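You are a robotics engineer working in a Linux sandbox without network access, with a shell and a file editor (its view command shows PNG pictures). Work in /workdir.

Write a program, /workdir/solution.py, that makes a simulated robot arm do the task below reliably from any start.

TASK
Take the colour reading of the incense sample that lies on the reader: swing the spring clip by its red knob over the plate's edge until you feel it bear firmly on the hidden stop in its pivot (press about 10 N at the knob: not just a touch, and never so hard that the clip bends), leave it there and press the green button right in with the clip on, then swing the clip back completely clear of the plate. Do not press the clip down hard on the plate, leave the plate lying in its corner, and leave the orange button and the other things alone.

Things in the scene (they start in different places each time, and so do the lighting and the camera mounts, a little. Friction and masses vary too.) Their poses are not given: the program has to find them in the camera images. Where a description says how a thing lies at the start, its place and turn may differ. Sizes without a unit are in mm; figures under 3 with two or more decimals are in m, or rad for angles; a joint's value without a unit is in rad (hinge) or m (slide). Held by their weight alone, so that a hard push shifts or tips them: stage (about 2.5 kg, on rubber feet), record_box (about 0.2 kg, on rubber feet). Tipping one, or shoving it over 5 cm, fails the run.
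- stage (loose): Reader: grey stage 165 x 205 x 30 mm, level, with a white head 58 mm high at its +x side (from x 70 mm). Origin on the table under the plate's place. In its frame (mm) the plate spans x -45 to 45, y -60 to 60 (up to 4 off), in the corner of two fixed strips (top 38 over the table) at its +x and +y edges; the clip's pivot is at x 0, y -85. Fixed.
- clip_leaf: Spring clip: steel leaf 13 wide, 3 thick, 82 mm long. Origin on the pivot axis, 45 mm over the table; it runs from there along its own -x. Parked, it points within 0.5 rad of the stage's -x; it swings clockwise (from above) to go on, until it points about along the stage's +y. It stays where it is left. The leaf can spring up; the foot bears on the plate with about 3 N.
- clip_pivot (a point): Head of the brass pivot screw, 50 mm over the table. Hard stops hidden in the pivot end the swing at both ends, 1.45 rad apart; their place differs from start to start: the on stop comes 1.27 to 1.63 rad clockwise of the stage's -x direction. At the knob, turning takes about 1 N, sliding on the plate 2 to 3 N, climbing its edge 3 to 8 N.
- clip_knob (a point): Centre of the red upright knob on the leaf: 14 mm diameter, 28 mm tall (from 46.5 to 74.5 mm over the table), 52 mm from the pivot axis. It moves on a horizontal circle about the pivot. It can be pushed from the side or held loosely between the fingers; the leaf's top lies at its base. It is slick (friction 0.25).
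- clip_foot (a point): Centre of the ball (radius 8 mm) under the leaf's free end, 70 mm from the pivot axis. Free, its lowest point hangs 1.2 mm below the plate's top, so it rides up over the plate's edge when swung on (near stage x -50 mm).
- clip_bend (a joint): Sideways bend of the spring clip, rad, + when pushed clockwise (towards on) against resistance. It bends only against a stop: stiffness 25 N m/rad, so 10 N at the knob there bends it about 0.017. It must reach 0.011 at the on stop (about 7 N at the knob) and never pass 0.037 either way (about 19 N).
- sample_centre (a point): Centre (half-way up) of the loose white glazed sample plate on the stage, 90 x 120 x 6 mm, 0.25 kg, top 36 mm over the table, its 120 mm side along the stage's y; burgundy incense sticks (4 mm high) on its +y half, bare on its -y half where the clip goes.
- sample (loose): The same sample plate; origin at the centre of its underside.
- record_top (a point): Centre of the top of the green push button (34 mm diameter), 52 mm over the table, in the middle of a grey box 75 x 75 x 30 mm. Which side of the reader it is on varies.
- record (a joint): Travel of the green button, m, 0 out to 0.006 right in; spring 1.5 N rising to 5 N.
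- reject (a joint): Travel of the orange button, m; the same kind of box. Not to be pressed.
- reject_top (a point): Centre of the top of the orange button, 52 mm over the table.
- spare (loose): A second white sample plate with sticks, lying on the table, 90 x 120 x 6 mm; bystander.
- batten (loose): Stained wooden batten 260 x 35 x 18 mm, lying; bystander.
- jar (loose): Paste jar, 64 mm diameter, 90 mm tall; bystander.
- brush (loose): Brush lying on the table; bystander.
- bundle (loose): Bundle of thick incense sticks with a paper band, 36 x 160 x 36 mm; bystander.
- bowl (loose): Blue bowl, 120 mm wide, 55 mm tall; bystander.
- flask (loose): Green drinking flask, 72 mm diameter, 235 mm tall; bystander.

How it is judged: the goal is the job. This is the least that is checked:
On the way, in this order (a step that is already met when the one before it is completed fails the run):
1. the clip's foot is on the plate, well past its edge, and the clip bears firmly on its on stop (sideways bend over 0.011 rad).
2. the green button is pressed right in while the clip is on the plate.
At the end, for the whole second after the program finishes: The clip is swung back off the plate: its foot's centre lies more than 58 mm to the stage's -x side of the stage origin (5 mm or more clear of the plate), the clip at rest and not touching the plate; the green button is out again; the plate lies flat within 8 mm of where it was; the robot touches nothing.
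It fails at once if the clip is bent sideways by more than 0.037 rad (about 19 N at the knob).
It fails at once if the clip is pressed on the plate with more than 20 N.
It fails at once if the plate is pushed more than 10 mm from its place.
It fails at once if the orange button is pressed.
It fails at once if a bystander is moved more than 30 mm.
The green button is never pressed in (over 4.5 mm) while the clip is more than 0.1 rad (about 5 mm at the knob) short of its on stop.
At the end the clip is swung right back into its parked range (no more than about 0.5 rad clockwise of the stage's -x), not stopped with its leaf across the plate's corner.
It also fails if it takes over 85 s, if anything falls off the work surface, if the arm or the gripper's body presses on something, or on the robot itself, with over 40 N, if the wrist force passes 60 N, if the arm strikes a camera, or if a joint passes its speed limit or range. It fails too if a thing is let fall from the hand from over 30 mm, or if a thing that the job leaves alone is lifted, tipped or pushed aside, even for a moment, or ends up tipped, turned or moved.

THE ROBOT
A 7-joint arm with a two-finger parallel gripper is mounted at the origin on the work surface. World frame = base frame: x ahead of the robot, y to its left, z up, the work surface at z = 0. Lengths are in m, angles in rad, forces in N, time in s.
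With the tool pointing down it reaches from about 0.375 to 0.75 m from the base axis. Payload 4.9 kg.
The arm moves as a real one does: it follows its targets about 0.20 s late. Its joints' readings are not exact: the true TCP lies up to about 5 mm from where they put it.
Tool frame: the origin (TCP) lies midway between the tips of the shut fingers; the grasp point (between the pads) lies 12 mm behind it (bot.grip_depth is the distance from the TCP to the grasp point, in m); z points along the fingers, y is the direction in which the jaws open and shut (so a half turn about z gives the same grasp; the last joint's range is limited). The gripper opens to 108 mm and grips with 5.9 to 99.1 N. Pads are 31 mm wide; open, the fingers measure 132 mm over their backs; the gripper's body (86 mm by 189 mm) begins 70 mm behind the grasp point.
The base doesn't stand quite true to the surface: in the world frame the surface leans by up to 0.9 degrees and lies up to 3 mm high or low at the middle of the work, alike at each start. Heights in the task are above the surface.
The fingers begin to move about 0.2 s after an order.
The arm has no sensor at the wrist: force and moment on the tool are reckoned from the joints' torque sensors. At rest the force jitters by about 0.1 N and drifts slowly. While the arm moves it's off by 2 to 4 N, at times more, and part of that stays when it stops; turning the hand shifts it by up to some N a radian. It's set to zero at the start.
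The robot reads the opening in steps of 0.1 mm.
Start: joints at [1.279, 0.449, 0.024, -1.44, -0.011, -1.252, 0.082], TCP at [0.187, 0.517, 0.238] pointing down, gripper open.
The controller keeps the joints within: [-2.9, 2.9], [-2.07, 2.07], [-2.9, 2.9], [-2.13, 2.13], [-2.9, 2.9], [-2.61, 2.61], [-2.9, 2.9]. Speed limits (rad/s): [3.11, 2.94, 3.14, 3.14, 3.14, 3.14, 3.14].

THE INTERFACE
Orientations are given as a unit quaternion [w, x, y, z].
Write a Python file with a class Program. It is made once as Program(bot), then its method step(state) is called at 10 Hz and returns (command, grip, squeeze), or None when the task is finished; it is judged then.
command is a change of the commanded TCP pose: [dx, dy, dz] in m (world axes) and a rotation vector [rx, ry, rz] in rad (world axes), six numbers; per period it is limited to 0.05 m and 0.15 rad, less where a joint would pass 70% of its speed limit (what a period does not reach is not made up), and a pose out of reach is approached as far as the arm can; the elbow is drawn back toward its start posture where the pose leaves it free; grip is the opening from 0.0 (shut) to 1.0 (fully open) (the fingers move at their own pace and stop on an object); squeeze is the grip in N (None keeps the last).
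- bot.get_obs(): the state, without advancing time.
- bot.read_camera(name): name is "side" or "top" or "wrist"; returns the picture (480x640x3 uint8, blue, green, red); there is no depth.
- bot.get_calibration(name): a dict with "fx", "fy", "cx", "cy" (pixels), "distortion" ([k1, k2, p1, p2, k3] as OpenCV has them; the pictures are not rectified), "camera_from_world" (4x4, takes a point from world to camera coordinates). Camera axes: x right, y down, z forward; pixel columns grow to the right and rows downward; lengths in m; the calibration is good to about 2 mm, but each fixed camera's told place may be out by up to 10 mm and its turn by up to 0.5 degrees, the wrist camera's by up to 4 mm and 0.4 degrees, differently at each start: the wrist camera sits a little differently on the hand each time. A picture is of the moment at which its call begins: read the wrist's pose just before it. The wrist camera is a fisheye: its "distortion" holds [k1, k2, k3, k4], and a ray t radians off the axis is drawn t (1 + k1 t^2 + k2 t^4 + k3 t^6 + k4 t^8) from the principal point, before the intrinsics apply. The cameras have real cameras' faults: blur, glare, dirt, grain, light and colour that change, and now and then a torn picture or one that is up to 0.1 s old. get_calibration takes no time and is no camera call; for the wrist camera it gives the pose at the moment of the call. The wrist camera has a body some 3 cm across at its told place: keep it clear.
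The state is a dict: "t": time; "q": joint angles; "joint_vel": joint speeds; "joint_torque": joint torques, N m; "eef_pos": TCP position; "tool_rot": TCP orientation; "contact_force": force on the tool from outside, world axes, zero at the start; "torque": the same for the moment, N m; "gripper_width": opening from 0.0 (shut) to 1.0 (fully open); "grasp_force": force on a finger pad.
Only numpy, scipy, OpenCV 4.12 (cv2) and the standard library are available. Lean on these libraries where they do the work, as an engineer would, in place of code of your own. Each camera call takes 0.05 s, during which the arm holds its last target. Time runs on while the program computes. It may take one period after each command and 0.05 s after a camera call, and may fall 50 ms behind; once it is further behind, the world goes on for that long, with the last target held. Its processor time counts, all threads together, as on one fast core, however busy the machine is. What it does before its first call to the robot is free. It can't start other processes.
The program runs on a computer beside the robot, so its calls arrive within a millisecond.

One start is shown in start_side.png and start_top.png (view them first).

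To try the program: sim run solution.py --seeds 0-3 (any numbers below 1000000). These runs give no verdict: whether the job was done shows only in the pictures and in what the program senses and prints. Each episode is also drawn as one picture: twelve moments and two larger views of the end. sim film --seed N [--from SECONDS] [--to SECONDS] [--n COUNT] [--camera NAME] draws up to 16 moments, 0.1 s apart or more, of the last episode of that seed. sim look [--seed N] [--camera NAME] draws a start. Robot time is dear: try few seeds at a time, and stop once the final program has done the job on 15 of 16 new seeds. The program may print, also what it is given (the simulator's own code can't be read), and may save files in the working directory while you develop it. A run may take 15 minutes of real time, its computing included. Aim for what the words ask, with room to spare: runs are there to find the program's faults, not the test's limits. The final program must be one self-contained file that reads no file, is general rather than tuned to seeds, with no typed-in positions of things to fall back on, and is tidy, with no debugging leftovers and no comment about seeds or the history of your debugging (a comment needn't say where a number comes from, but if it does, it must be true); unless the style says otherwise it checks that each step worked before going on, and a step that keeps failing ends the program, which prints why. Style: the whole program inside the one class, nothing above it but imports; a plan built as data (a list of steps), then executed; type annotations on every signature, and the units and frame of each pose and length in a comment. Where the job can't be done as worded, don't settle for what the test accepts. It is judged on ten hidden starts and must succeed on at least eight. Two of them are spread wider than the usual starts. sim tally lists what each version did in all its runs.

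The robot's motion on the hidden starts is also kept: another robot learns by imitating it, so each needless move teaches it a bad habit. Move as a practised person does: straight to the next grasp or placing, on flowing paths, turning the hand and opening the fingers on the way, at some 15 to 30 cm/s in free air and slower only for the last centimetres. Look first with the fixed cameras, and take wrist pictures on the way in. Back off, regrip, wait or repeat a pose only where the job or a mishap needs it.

View /workdir/start_side.png

View /workdir/start_top.png

```bash
cd /workdir; ls -la; sim --help; sim run --help; sim look --help; sim film --help; nproc; python3 -V
```

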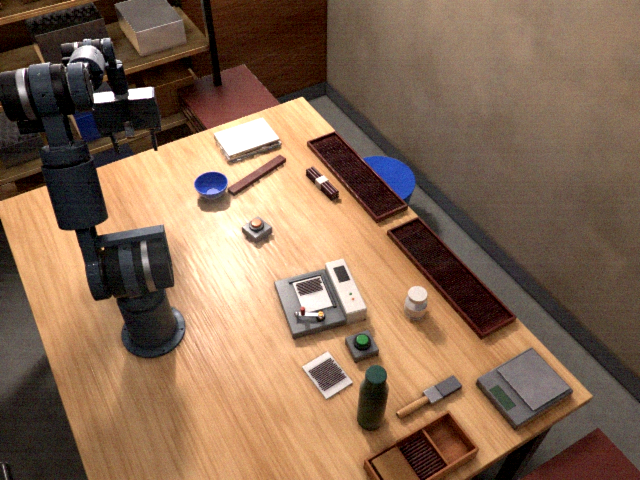

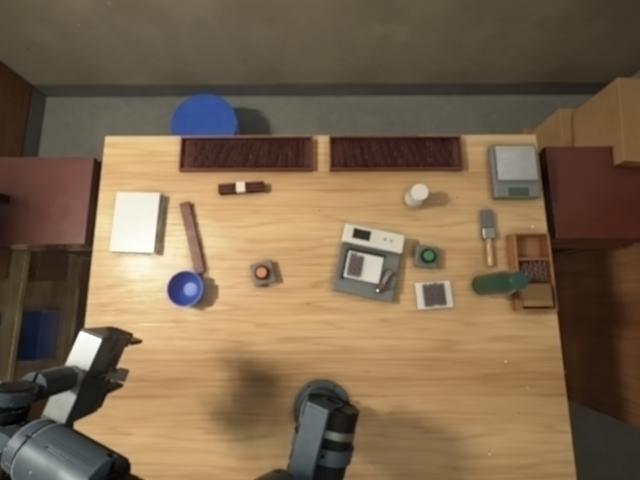

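```text
total 860
drwxr-xr-x  3 agent agent   4096 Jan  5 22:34 .
drwxr-xr-x 23 root  root    4096 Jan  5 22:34 ..
drwxr-xr-x  2 agent agent   4096 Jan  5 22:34 pics
-rw-r--r--  1 agent agent 575146 Jan  1  1970 start_side.png
-rw-r--r--  1 agent agent 289248 Jan  1  1970 start_top.png
usage: sim [-h] {run,look,film,tally} ...

positional arguments:
  {run,look,film,tally}

options:
  -h, --help            show this help message and exit
usage: sim run [-h] [--seeds SEEDS] [--film] program

positional arguments:
  program

options:
  -h, --help     show this help message and exit
  --seeds SEEDS
  --film
usage: sim look [-h] [--seed SEED] [--camera CAMERA]

options:
  -h, --help       show this help message and exit
  --seed SEED
  --camera CAMERA
usage: sim film [-h] [--seed SEED] [--from START] [--to STOP] [--n N]
                [--camera CAMERA]

options:
  -h, --help       show this help message and exit
  --seed SEED
  --from START
  --to STOP
  --n N
  --camera CAMERA
4
Python 3.13.15
```

```bash
cd /workdir; ls pics; for s in 1 2; do sim look --seed $s; done; sim look --seed 1 --camera wrist; ls pics; sim tally
```

```text
picture: /workdir/pics/look_1.png
picture: /workdir/pics/look_2.png
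picture: /workdir/pics/look_3.png
look_1.png
look_2.png
look_3.png
no runs yet
```

View /workdir/pics/look_1.png

View /workdir/pics/look_2.png

View /workdir/pics/look_3.png

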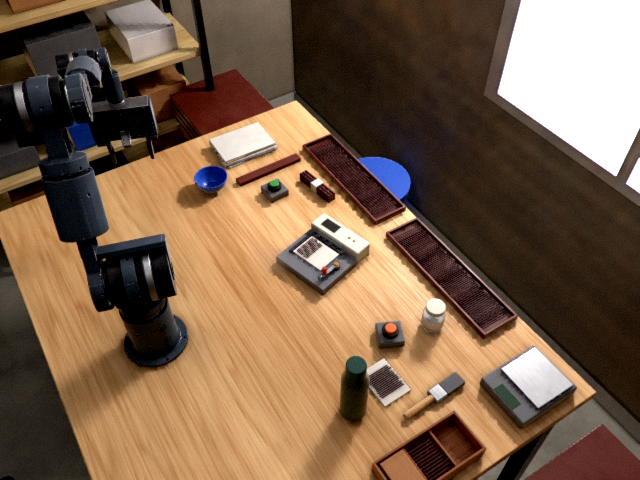

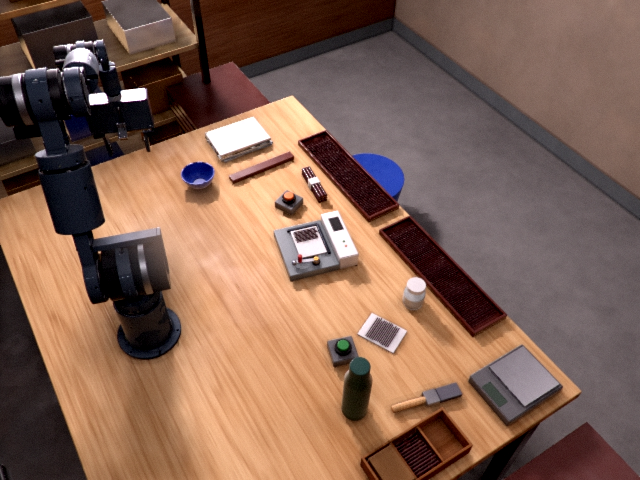

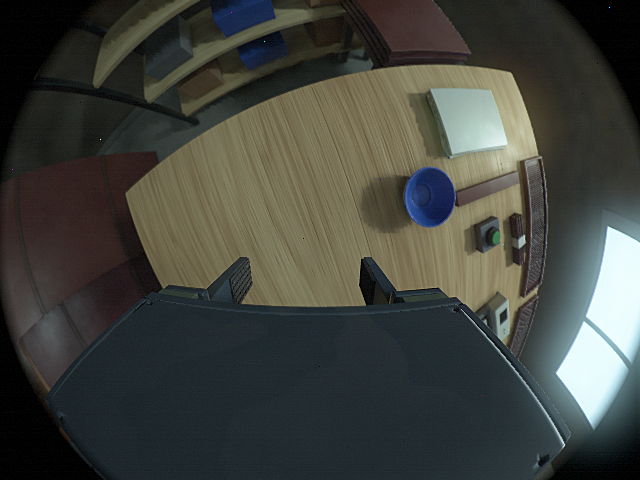

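```bash
cd /workdir; mkdir -p data; cat > grab.py <<'E'
import numpy as np, pickle, time, os
class Program:
    def __init__(s, bot):
        s.bot=bot
    def step(s, st):
        d={'st':st}
        for n in ('top','side','wrist'):
            d[n]=([s.bot.read_camera(n) for _ in range(2)], s.bot.get_calibration(n))
        fn='data/g_%d.pkl'%time.time_ns()
        pickle.dump(d,open(fn,'wb')); print(fn)
        if not os.path.exists('data/once'):
            open('data/once','w'); print(st, s.bot.grip_depth, [d[n][1] for n in ('top','side','wrist')])
        return None
E
time sim run grab.py --seeds 0-11; ls data pics
```

```text
seed 0: ran (1.6 s)
  peaks (forces smoothed over 0.04 s; joint_speed as a share of its limit): {'wrist_N': 0.03, 'joint_speed': 0.0}
  printed:
    data/g_1799188623819307552.pkl
seed 1: ran (1.6 s)
  peaks (forces smoothed over 0.04 s; joint_speed as a share of its limit): {'wrist_N': 0.03, 'joint_speed': 0.0}
  printed:
    data/g_1799188622940204624.pkl
    {'t': 0.0, 'q': array([ 1.27919914,  0.44932814,  0.02434885, -1.44025821, -0.01104826,
           -1.25231751,  0.08159181]), 'joint_vel': array([-0.00308175, -0.00027645,  0.00370234,  0.00332644,  0.0019149 ,
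            0.00222355,  0.00134273]), 'joint_torque': array([ 2.06955702e-01, -4.41678219e+01, -1.94474544e+00,  1.64828751e+01,
           -8.18184136e-01, -6.59825558e-03,  1.78679196e-02]), 'eef_pos': array([0.18739593, 0.51703789, 0.238417  ]), 'tool_rot': array([ 2.44404387e-05,  8.18787344e-01,  5.74096922e-01, -9.46030323e-05]), 'contact_force': array([0., 0., 0.]), 'torque': array([ 0.0043822 , -0.01002626,  0.00296637]), 'grasp_force': 0.0, 'gripper_width': 1.0005394345238094} 0.0115 [{'fx': 349.69333333333327, 'fy': 349.48, 'cx': 320.84666666666664, 'cy': 244.40666666666667, 'distortion': array([0., 0., 0., 0., 0.]), 'camera_from_world': array([[-0.04059196, -0.99911437, -0.01107991,  0.03481882],
           [-0.97679993,  0.04201413, -0.20999215,  0.53982079],
           [ 0.21027169,  0.00229886, -0.97764029,  1.1340116 ],
           [ 0.        ,  0.        ,  0.        ,  1.        ]])}, {'fx': 608.2, 'fy': 608.2, 'cx': 311.5, 'cy': 248.0, 'distortion': array([0.0151, 0.    , 0.    , 0.    , 0.    ]), 'camera_from_world': array([[ 0.84903337, -0.52815417, -0.01398238, -0.45916533],
           [-0.40670698, -0.63645064, -0.65537777,  0.26203248],
           [ 0.33724141,  0.56212433, -0.75517182,  1.78825974],
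           [ 0.        ,  0.        ,  0.        ,  1.        ]])}, {'fx': 213.0, 'fy': 213.1, 'cx': 319.5, 'cy': 239.5, 'distortion': array([-0.0129, -0.0052,  0.    ,  0.    ]), 'camera_from_world': array([[ 9.39677566e-01, -3.42061272e-01, -3.97036796e-04,
            -1.18145519e-02],
           [-3.29157788e-01, -9.04544947e-01,  2.71023225e-01,
             4.93989494e-01],
           [-9.30656869e-02, -2.54543757e-01, -9.62572726e-01,
             5.83832014e-01],
           [ 0.00000000e+00,  0.00000000e+00,  0.00000000e+00,
             1.00000000e+00]])}]
seed 2: ran (1.6 s)
  peaks (forces smoothed over 0.04 s; joint_speed as a share of its limit): {'wrist_N': 0.03, 'joint_speed': 0.0}
  printed:
    data/g_1799188623050535708.pkl
seed 3: ran (1.6 s)
  peaks (forces smoothed over 0.04 s; joint_speed as a share of its limit): {'wrist_N': 0.03, 'joint_speed': 0.0}
  printed:
    data/g_1799188623320832302.pkl
seed 4: ran (1.6 s)
  peaks (forces smoothed over 0.04 s; joint_speed as a share of its limit): {'wrist_N': 0.03, 'joint_speed': 0.0}
  printed:
    data/g_1799188626822870723.pkl
seed 5: ran (1.6 s)
  peaks (forces smoothed over 0.04 s; joint_speed as a share of its limit): {'wrist_N': 0.03, 'joint_speed': 0.0}
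  printed:
    data/g_1799188627142093144.pkl
seed 6: ran (1.6 s)
  peaks (forces smoothed over 0.04 s; joint_speed as a share of its limit): {'wrist_N': 0.03, 'joint_speed': 0.0}
  printed:
    data/g_1799188627316677443.pkl
seed 7: ran (1.6 s)
  peaks (forces smoothed over 0.04 s; joint_speed as a share of its limit): {'wrist_N': 0.03, 'joint_speed': 0.0}
  printed:
    data/g_1799188627932338217.pkl
seed 8: ran (1.6 s)
  peaks (forces smoothed over 0.04 s; joint_speed as a share of its limit): {'wrist_N': 0.03, 'joint_speed': 0.0}
  printed:
    data/g_1799188630641153695.pkl
seed 9: ran (1.6 s)
  peaks (forces smoothed over 0.04 s; joint_speed as a share of its limit): {'wrist_N': 0.03, 'joint_speed': 0.0}
  printed:
    data/g_1799188631301636886.pkl
seed 10: ran (1.6 s)
  peaks (forces smoothed over 0.04 s; joint_speed as a share of its limit): {'wrist_N': 0.03, 'joint_speed': 0.0}
  printed:
    data/g_1799188631518677353.pkl
seed 11: ran (1.6 s)
  peaks (forces smoothed over 0.04 s; joint_speed as a share of its limit): {'wrist_N': 0.03, 'joint_speed': 0.0}
  printed:
    data/g_1799188632074042170.pkl
12 run
data:
g_1799188622940204624.pkl
g_1799188623050535708.pkl
g_1799188623320832302.pkl
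g_1799188623819307552.pkl
g_1799188626822870723.pkl
g_1799188627142093144.pkl
g_1799188627316677443.pkl
g_1799188627932338217.pkl
g_1799188630641153695.pkl
g_1799188631301636886.pkl
g_1799188631518677353.pkl
g_1799188632074042170.pkl
once

pics:
look_1.png
look_2.png
look_3.png

real	0m12.866s
user	0m0.020s
sys	0m0.004s
```

```bash
cd /workdir/data; i=0; for f in 3819307552 2940204624 3050535708 3320832302 6822870723 7142093144 7316677443 7932338217 0641153695 1301636886 1518677353 2074042170; do mv g_*$f.pkl s$i.pkl; i=$((i+1)); done; cd ..
cat > util.py <<'E'
import numpy as np, cv2, pickle
from scipy.spatial.transform import Rotation as R
def proj(c,P):
    T=c['camera_from_world']; p=P@T[:3,:3].T+T[:3,3]
    d=c['distortion']
    if len(d)==4:
        r=np.hypot(p[...,0],p[...,1]); t=np.arctan2(r,p[...,2]); s=t*(1+d[0]*t**2+d[1]*t**4)/np.maximum(r,1e-9)
    else:
        r2=(p[...,0]**2+p[...,1]**2)/p[...,2]**2; s=(1+d[0]*r2)/p[...,2]
    return np.stack([c['fx']*p[...,0]*s+c['cx'],c['fy']*p[...,1]*s+c['cy']],-1)
def ortho(im,c,x0,x1,y0,y1,z,res):
    X,Y=np.meshgrid(np.arange(x0,x1,res),np.arange(y1,y0,-res))
    uv=proj(c,np.stack([X,Y,X*0+z],-1)).astype(np.float32)
    return cv2.remap(im,uv[...,0],uv[...,1],cv2.INTER_CUBIC)
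E
python3 - <<'E'
from util import *
for cam in ('top','side'):
    L=[]
    for i in range(12):
        d=pickle.load(open(f'data/s{i}.pkl','rb'))
        L.append(ortho(d[cam][0][0],d[cam][1],.25,.85,-.55,.55,.04,.002)[:550,:300])
    cv2.imwrite(f'o_{cam}.png',np.vstack([np.hstack(L[:6]),np.hstack(L[6:])]))
for i in range(3):
    d=pickle.load(open(f'data/s{i}.pkl','rb'));st=d['st']
    Rt=R.from_quat(st['tool_rot'],scalar_first=True).as_matrix()
    W=np.linalg.inv(d['wrist'][1]['camera_from_world'])
    print(Rt.round(3),Rt.T@(W[:3,3]-st['eef_pos']),(Rt.T@W[:3,:3]).round(3))
    for c in('top','side'):print(np.linalg.inv(d[c][1]['camera_from_world'])[:3,3])
E
```

View /workdir/o_top.png

View /workdir/o_side.png

```text
[[ 0.341  0.94  -0.   ]
 [ 0.94  -0.341 -0.   ]
 [-0.    -0.    -1.   ]] [ 0.08373546  0.01284372 -0.18968151] [[-0.001 -0.963 -0.271]
 [ 1.    -0.001 -0.001]
 [ 0.    -0.271  0.963]]
[ 0.31280868 -0.00260169  1.20465061]
[-0.10625632 -1.0948936   1.50087204]
[[ 0.341  0.94  -0.   ]
 [ 0.94  -0.341 -0.   ]
 [-0.    -0.    -1.   ]] [ 0.08373151  0.01284855 -0.18969266] [[-0.001 -0.963 -0.271]
 [ 1.    -0.001 -0.001]
 [ 0.    -0.271  0.963]]
[0.29025974 0.00950095 1.22239934]
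[-0.10665811 -1.08096365  1.51575339]
[[ 0.341  0.94  -0.   ]
 [ 0.94  -0.341 -0.   ]
 [-0.    -0.    -1.   ]] [ 0.08372669  0.01287089 -0.18967946] [[-0.001 -0.963 -0.271]
 [ 1.    -0.001 -0.001]
 [ 0.    -0.271  0.963]]
[0.30514295 0.02455443 1.2322409 ]
[-0.1093988  -1.07454281  1.53819585]
```

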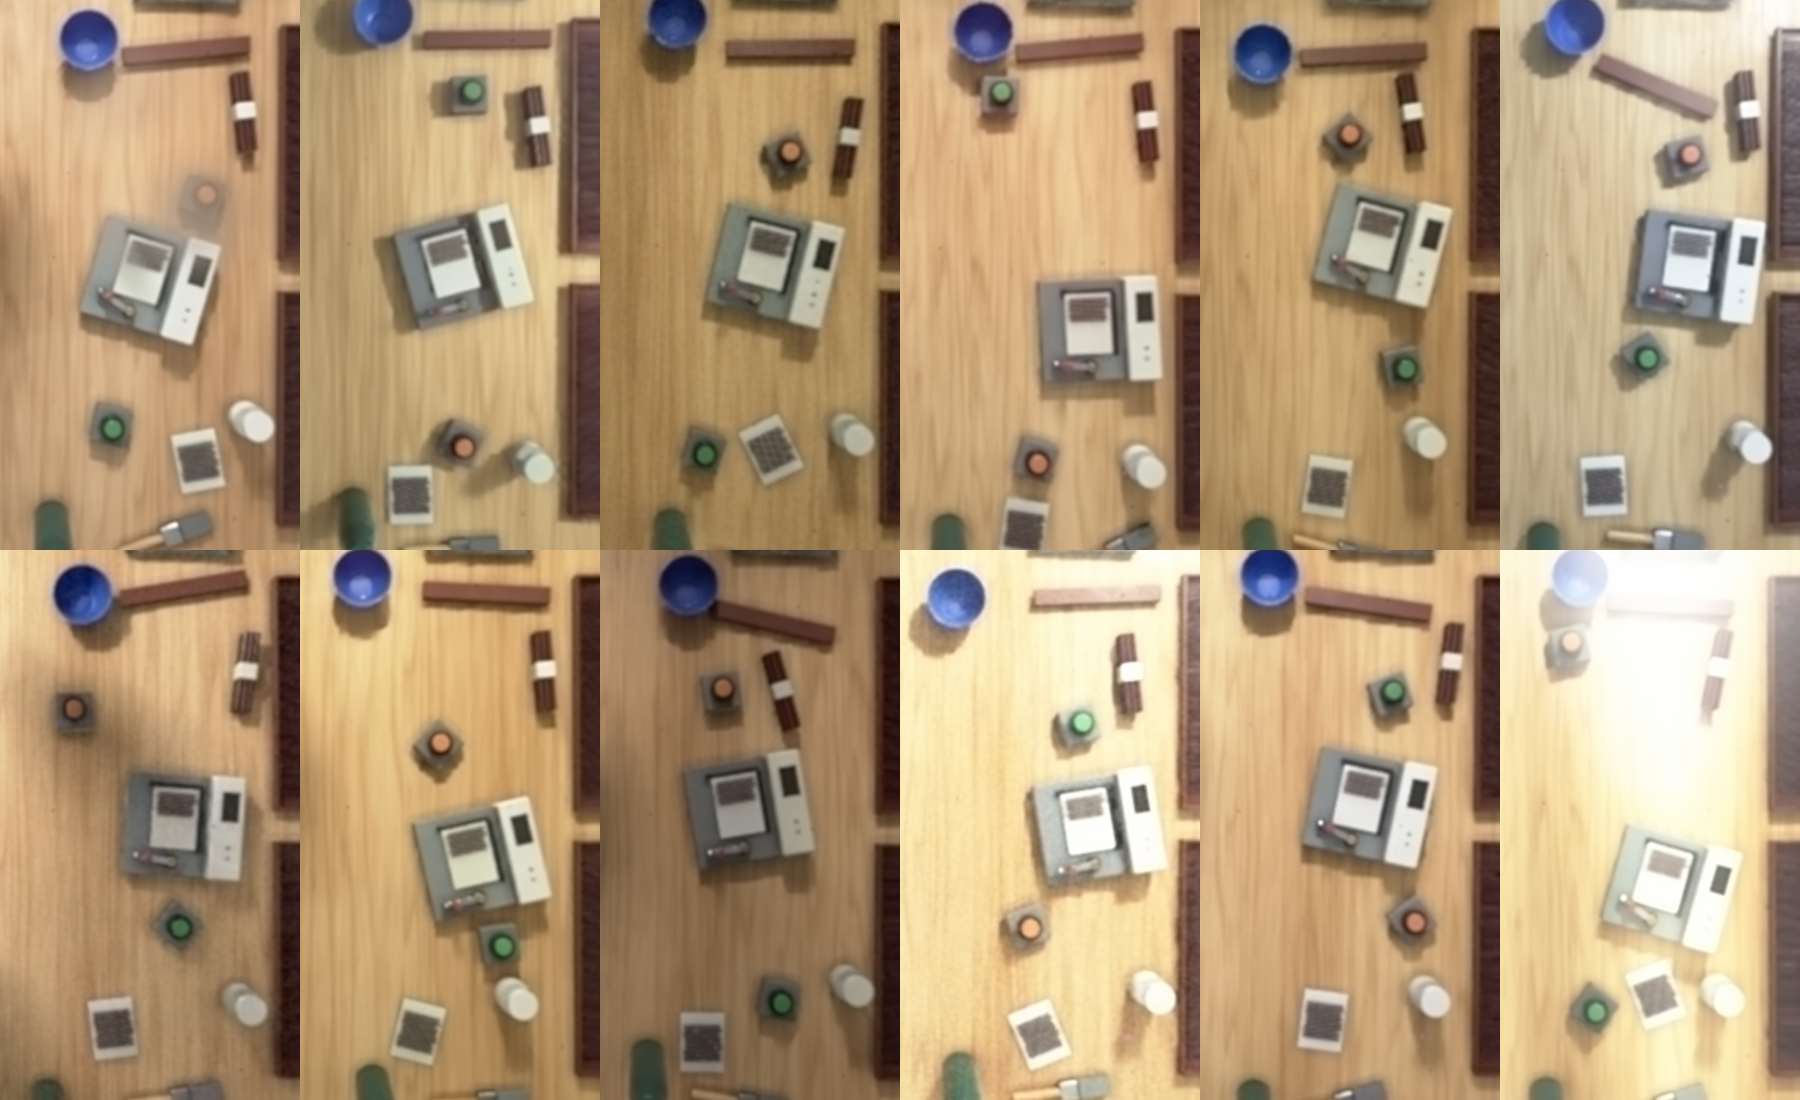

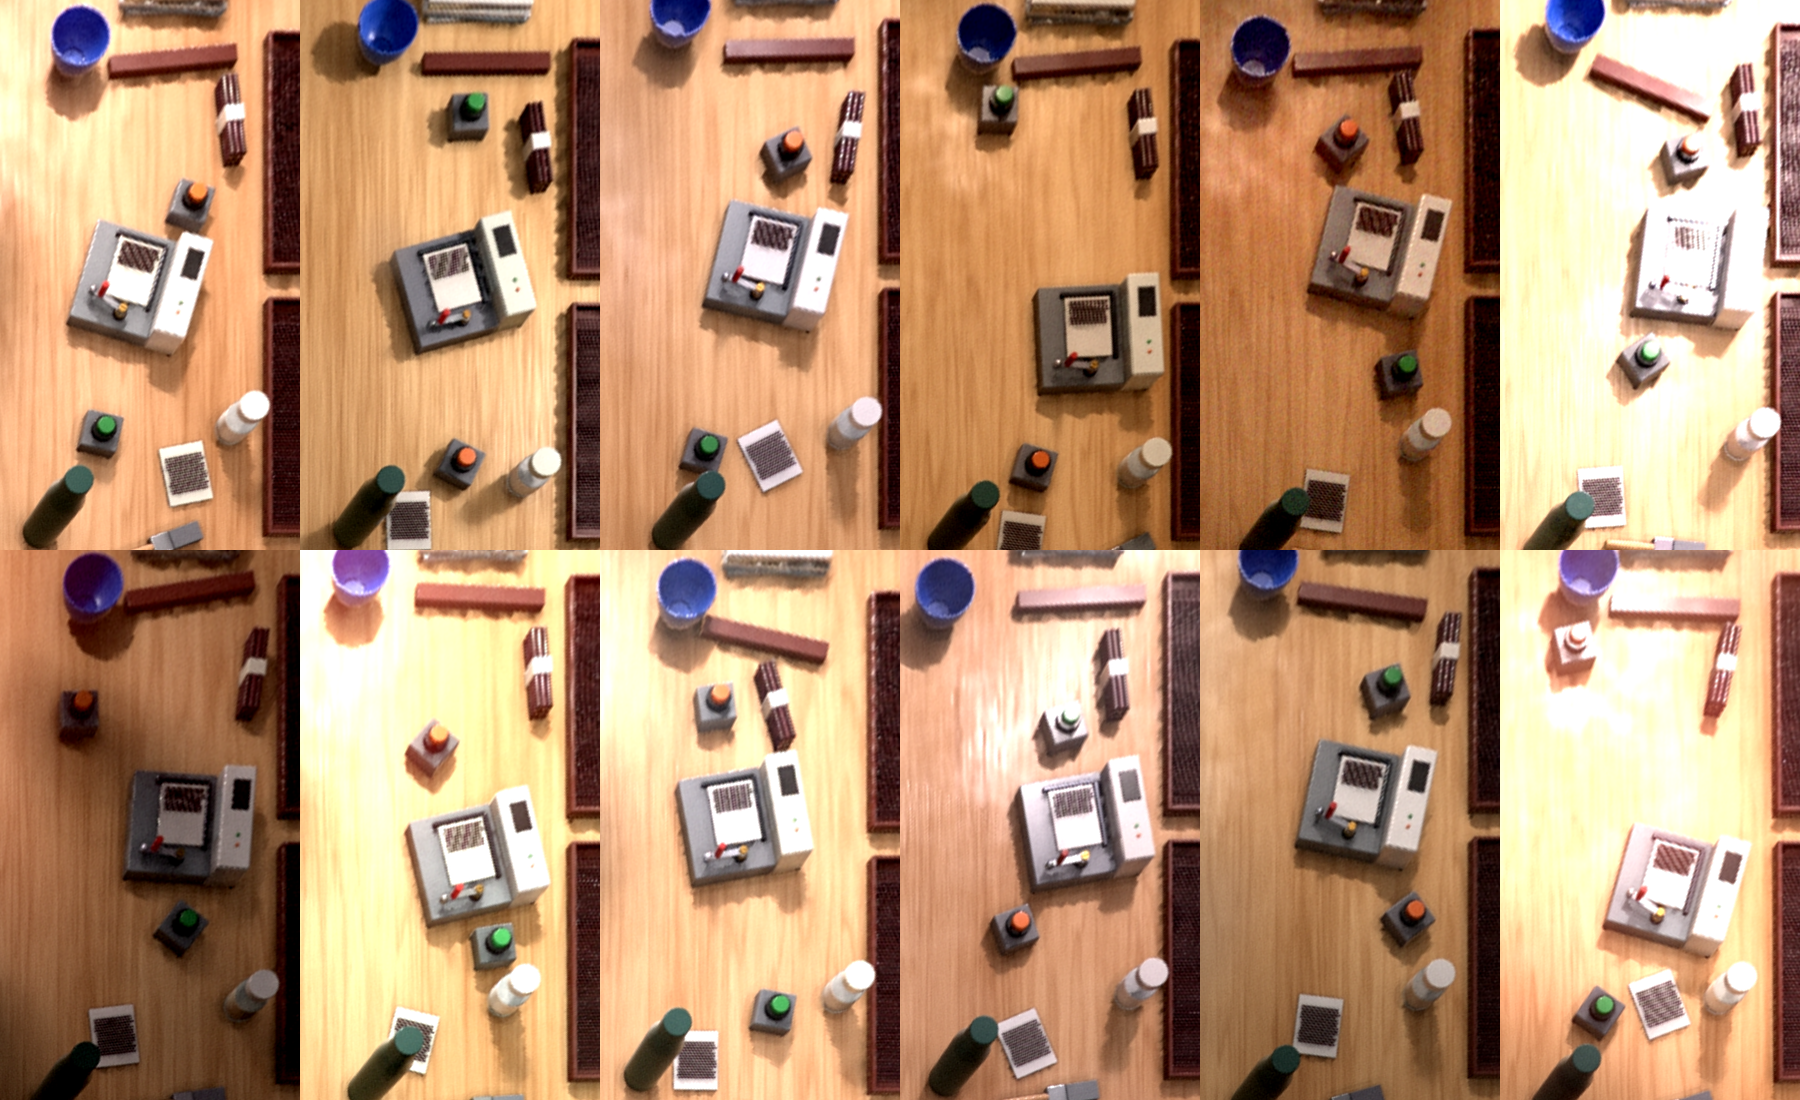

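```bash
cd /workdir; cat > probe.py <<'E'
import numpy as np, pickle, time, cv2
from scipy.spatial.transform import Rotation as R
E
sed -n '3,$p' util.py >> probe.py; cat >> probe.py <<'E'
BOX=[(-95,70,-115,90,0,30,.3),(-45,45,-60,60,30,36,1),(-36,36,5,55,36,40,.25),(70,134,-115,90,0,58,1),(88,118,10,65,58,58,.1)]
def coarse(im,c):
    res=.005
    o=ortho(cv2.GaussianBlur(im,(0,0),.7),c,.2,1.,-.5,.5,.036,res).astype(np.float32).mean(2)
    best=(-1,)
    for yaw in np.arange(-.9,.9,.06):
        t=np.full((64,64),.75,np.float32); Rz=R.from_euler('z',yaw).as_matrix()[:2,:2]
        for x0,x1,y0,y1,z0,z1,v in BOX:
            p=np.array([[x0,y0],[x1,y0],[x1,y1],[x0,y1]])@Rz.T/5*[1,-1]+32
            cv2.fillConvexPoly(t,(p*16).astype(np.int32),v,shift=4)
        _,m,_,l=cv2.minMaxLoc(cv2.matchTemplate(o,t,cv2.TM_CCOEFF_NORMED))
        best=max(best,(m,.2+(l[0]+32)*res,.5-(l[1]+32)*res,yaw))
    return best
class Program:
    def __init__(s,bot): s.bot=bot; s.g=s.run(); s.log=[]; s.pics=[]
    def step(s,st):
        s.st=st; c=next(s.g,None); s.log.append((st,s.p.copy(),s.yaw))
        if c is None:
            fn='data/p_%d.pkl'%time.time_ns(); pickle.dump((s.b,s.log,s.pics),open(fn,'wb')); print(fn,s.b)
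        return c
    def pic(s):
        st=s.bot.get_obs(); c=s.bot.get_calibration('wrist'); s.pics.append((s.bot.read_camera('wrist'),c,st))
    def move(s,p,yaw,g,n):
        p0,y0=s.p.copy(),s.yaw
        for i in range(1,n+6):
            u=min(i/n,1); u=u*u*(3-2*u); q=p0+(p-p0)*u; y=y0+(yaw-y0)*u
            c=np.r_[q-s.p,0,0,y-s.yaw]; s.p,s.yaw=q,y
            yield c,g,10
    def run(s):
        s.p=s.st['eef_pos'].copy(); M=R.from_quat(s.st['tool_rot'],scalar_first=True).as_matrix(); s.yaw=np.arctan2(M[1,0],M[0,0])
        s.pic()
        s.b=m,x,y,a=coarse(s.bot.read_camera('top'),s.bot.get_calibration('top'))
        k=np.array([x,y,0])+R.from_euler('z',a).apply([-.052,-.08,0])
        yield from s.move(k+[0,0,.18],a,1,30); s.pic()
        yield from s.move(k+[0,0,.13],a,.3,10); s.pic()
        yield from s.move(k+[0,0,.095],a,.3,6); s.pic()
        yield from s.move(k+[0,0,.095],a-1.4,0,20); s.pic()
E
sim run probe.py --seeds 3-5
```

```text
seed 3: ran (10.2 s)
  peaks (forces smoothed over 0.04 s; joint_speed as a share of its limit): {'wrist_N': 0.7, 'joint_speed': 0.3}
  printed:
    data/p_1799188677358142491.pkl (0.7023386359214783, 0.63, -0.09999999999999998, np.float64(-8.881784197001252e-16))
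seed 4: ran (10.2 s)
  peaks (forces smoothed over 0.04 s; joint_speed as a share of its limit): {'wrist_N': 0.58, 'joint_speed': 0.29}
  printed:
    data/p_1799188677673980312.pkl (0.5912208557128906, 0.6000000000000001, 0.07500000000000001, np.float64(-0.24000000000000066))
seed 5: ran (10.2 s)
  peaks (forces smoothed over 0.04 s; joint_speed as a share of its limit): {'wrist_N': 0.58, 'joint_speed': 0.29}
  printed:
    data/p_1799188677479498553.pkl (0.5825323462486267, 0.63, 0.02999999999999997, np.float64(-0.12000000000000077))
seed 3 drawn, picture: /workdir/pics/film_15_3.png
seed 4 drawn, picture: /workdir/pics/film_15_4.png
seed 5 drawn, picture: /workdir/pics/film_15_5.png
3 run
```

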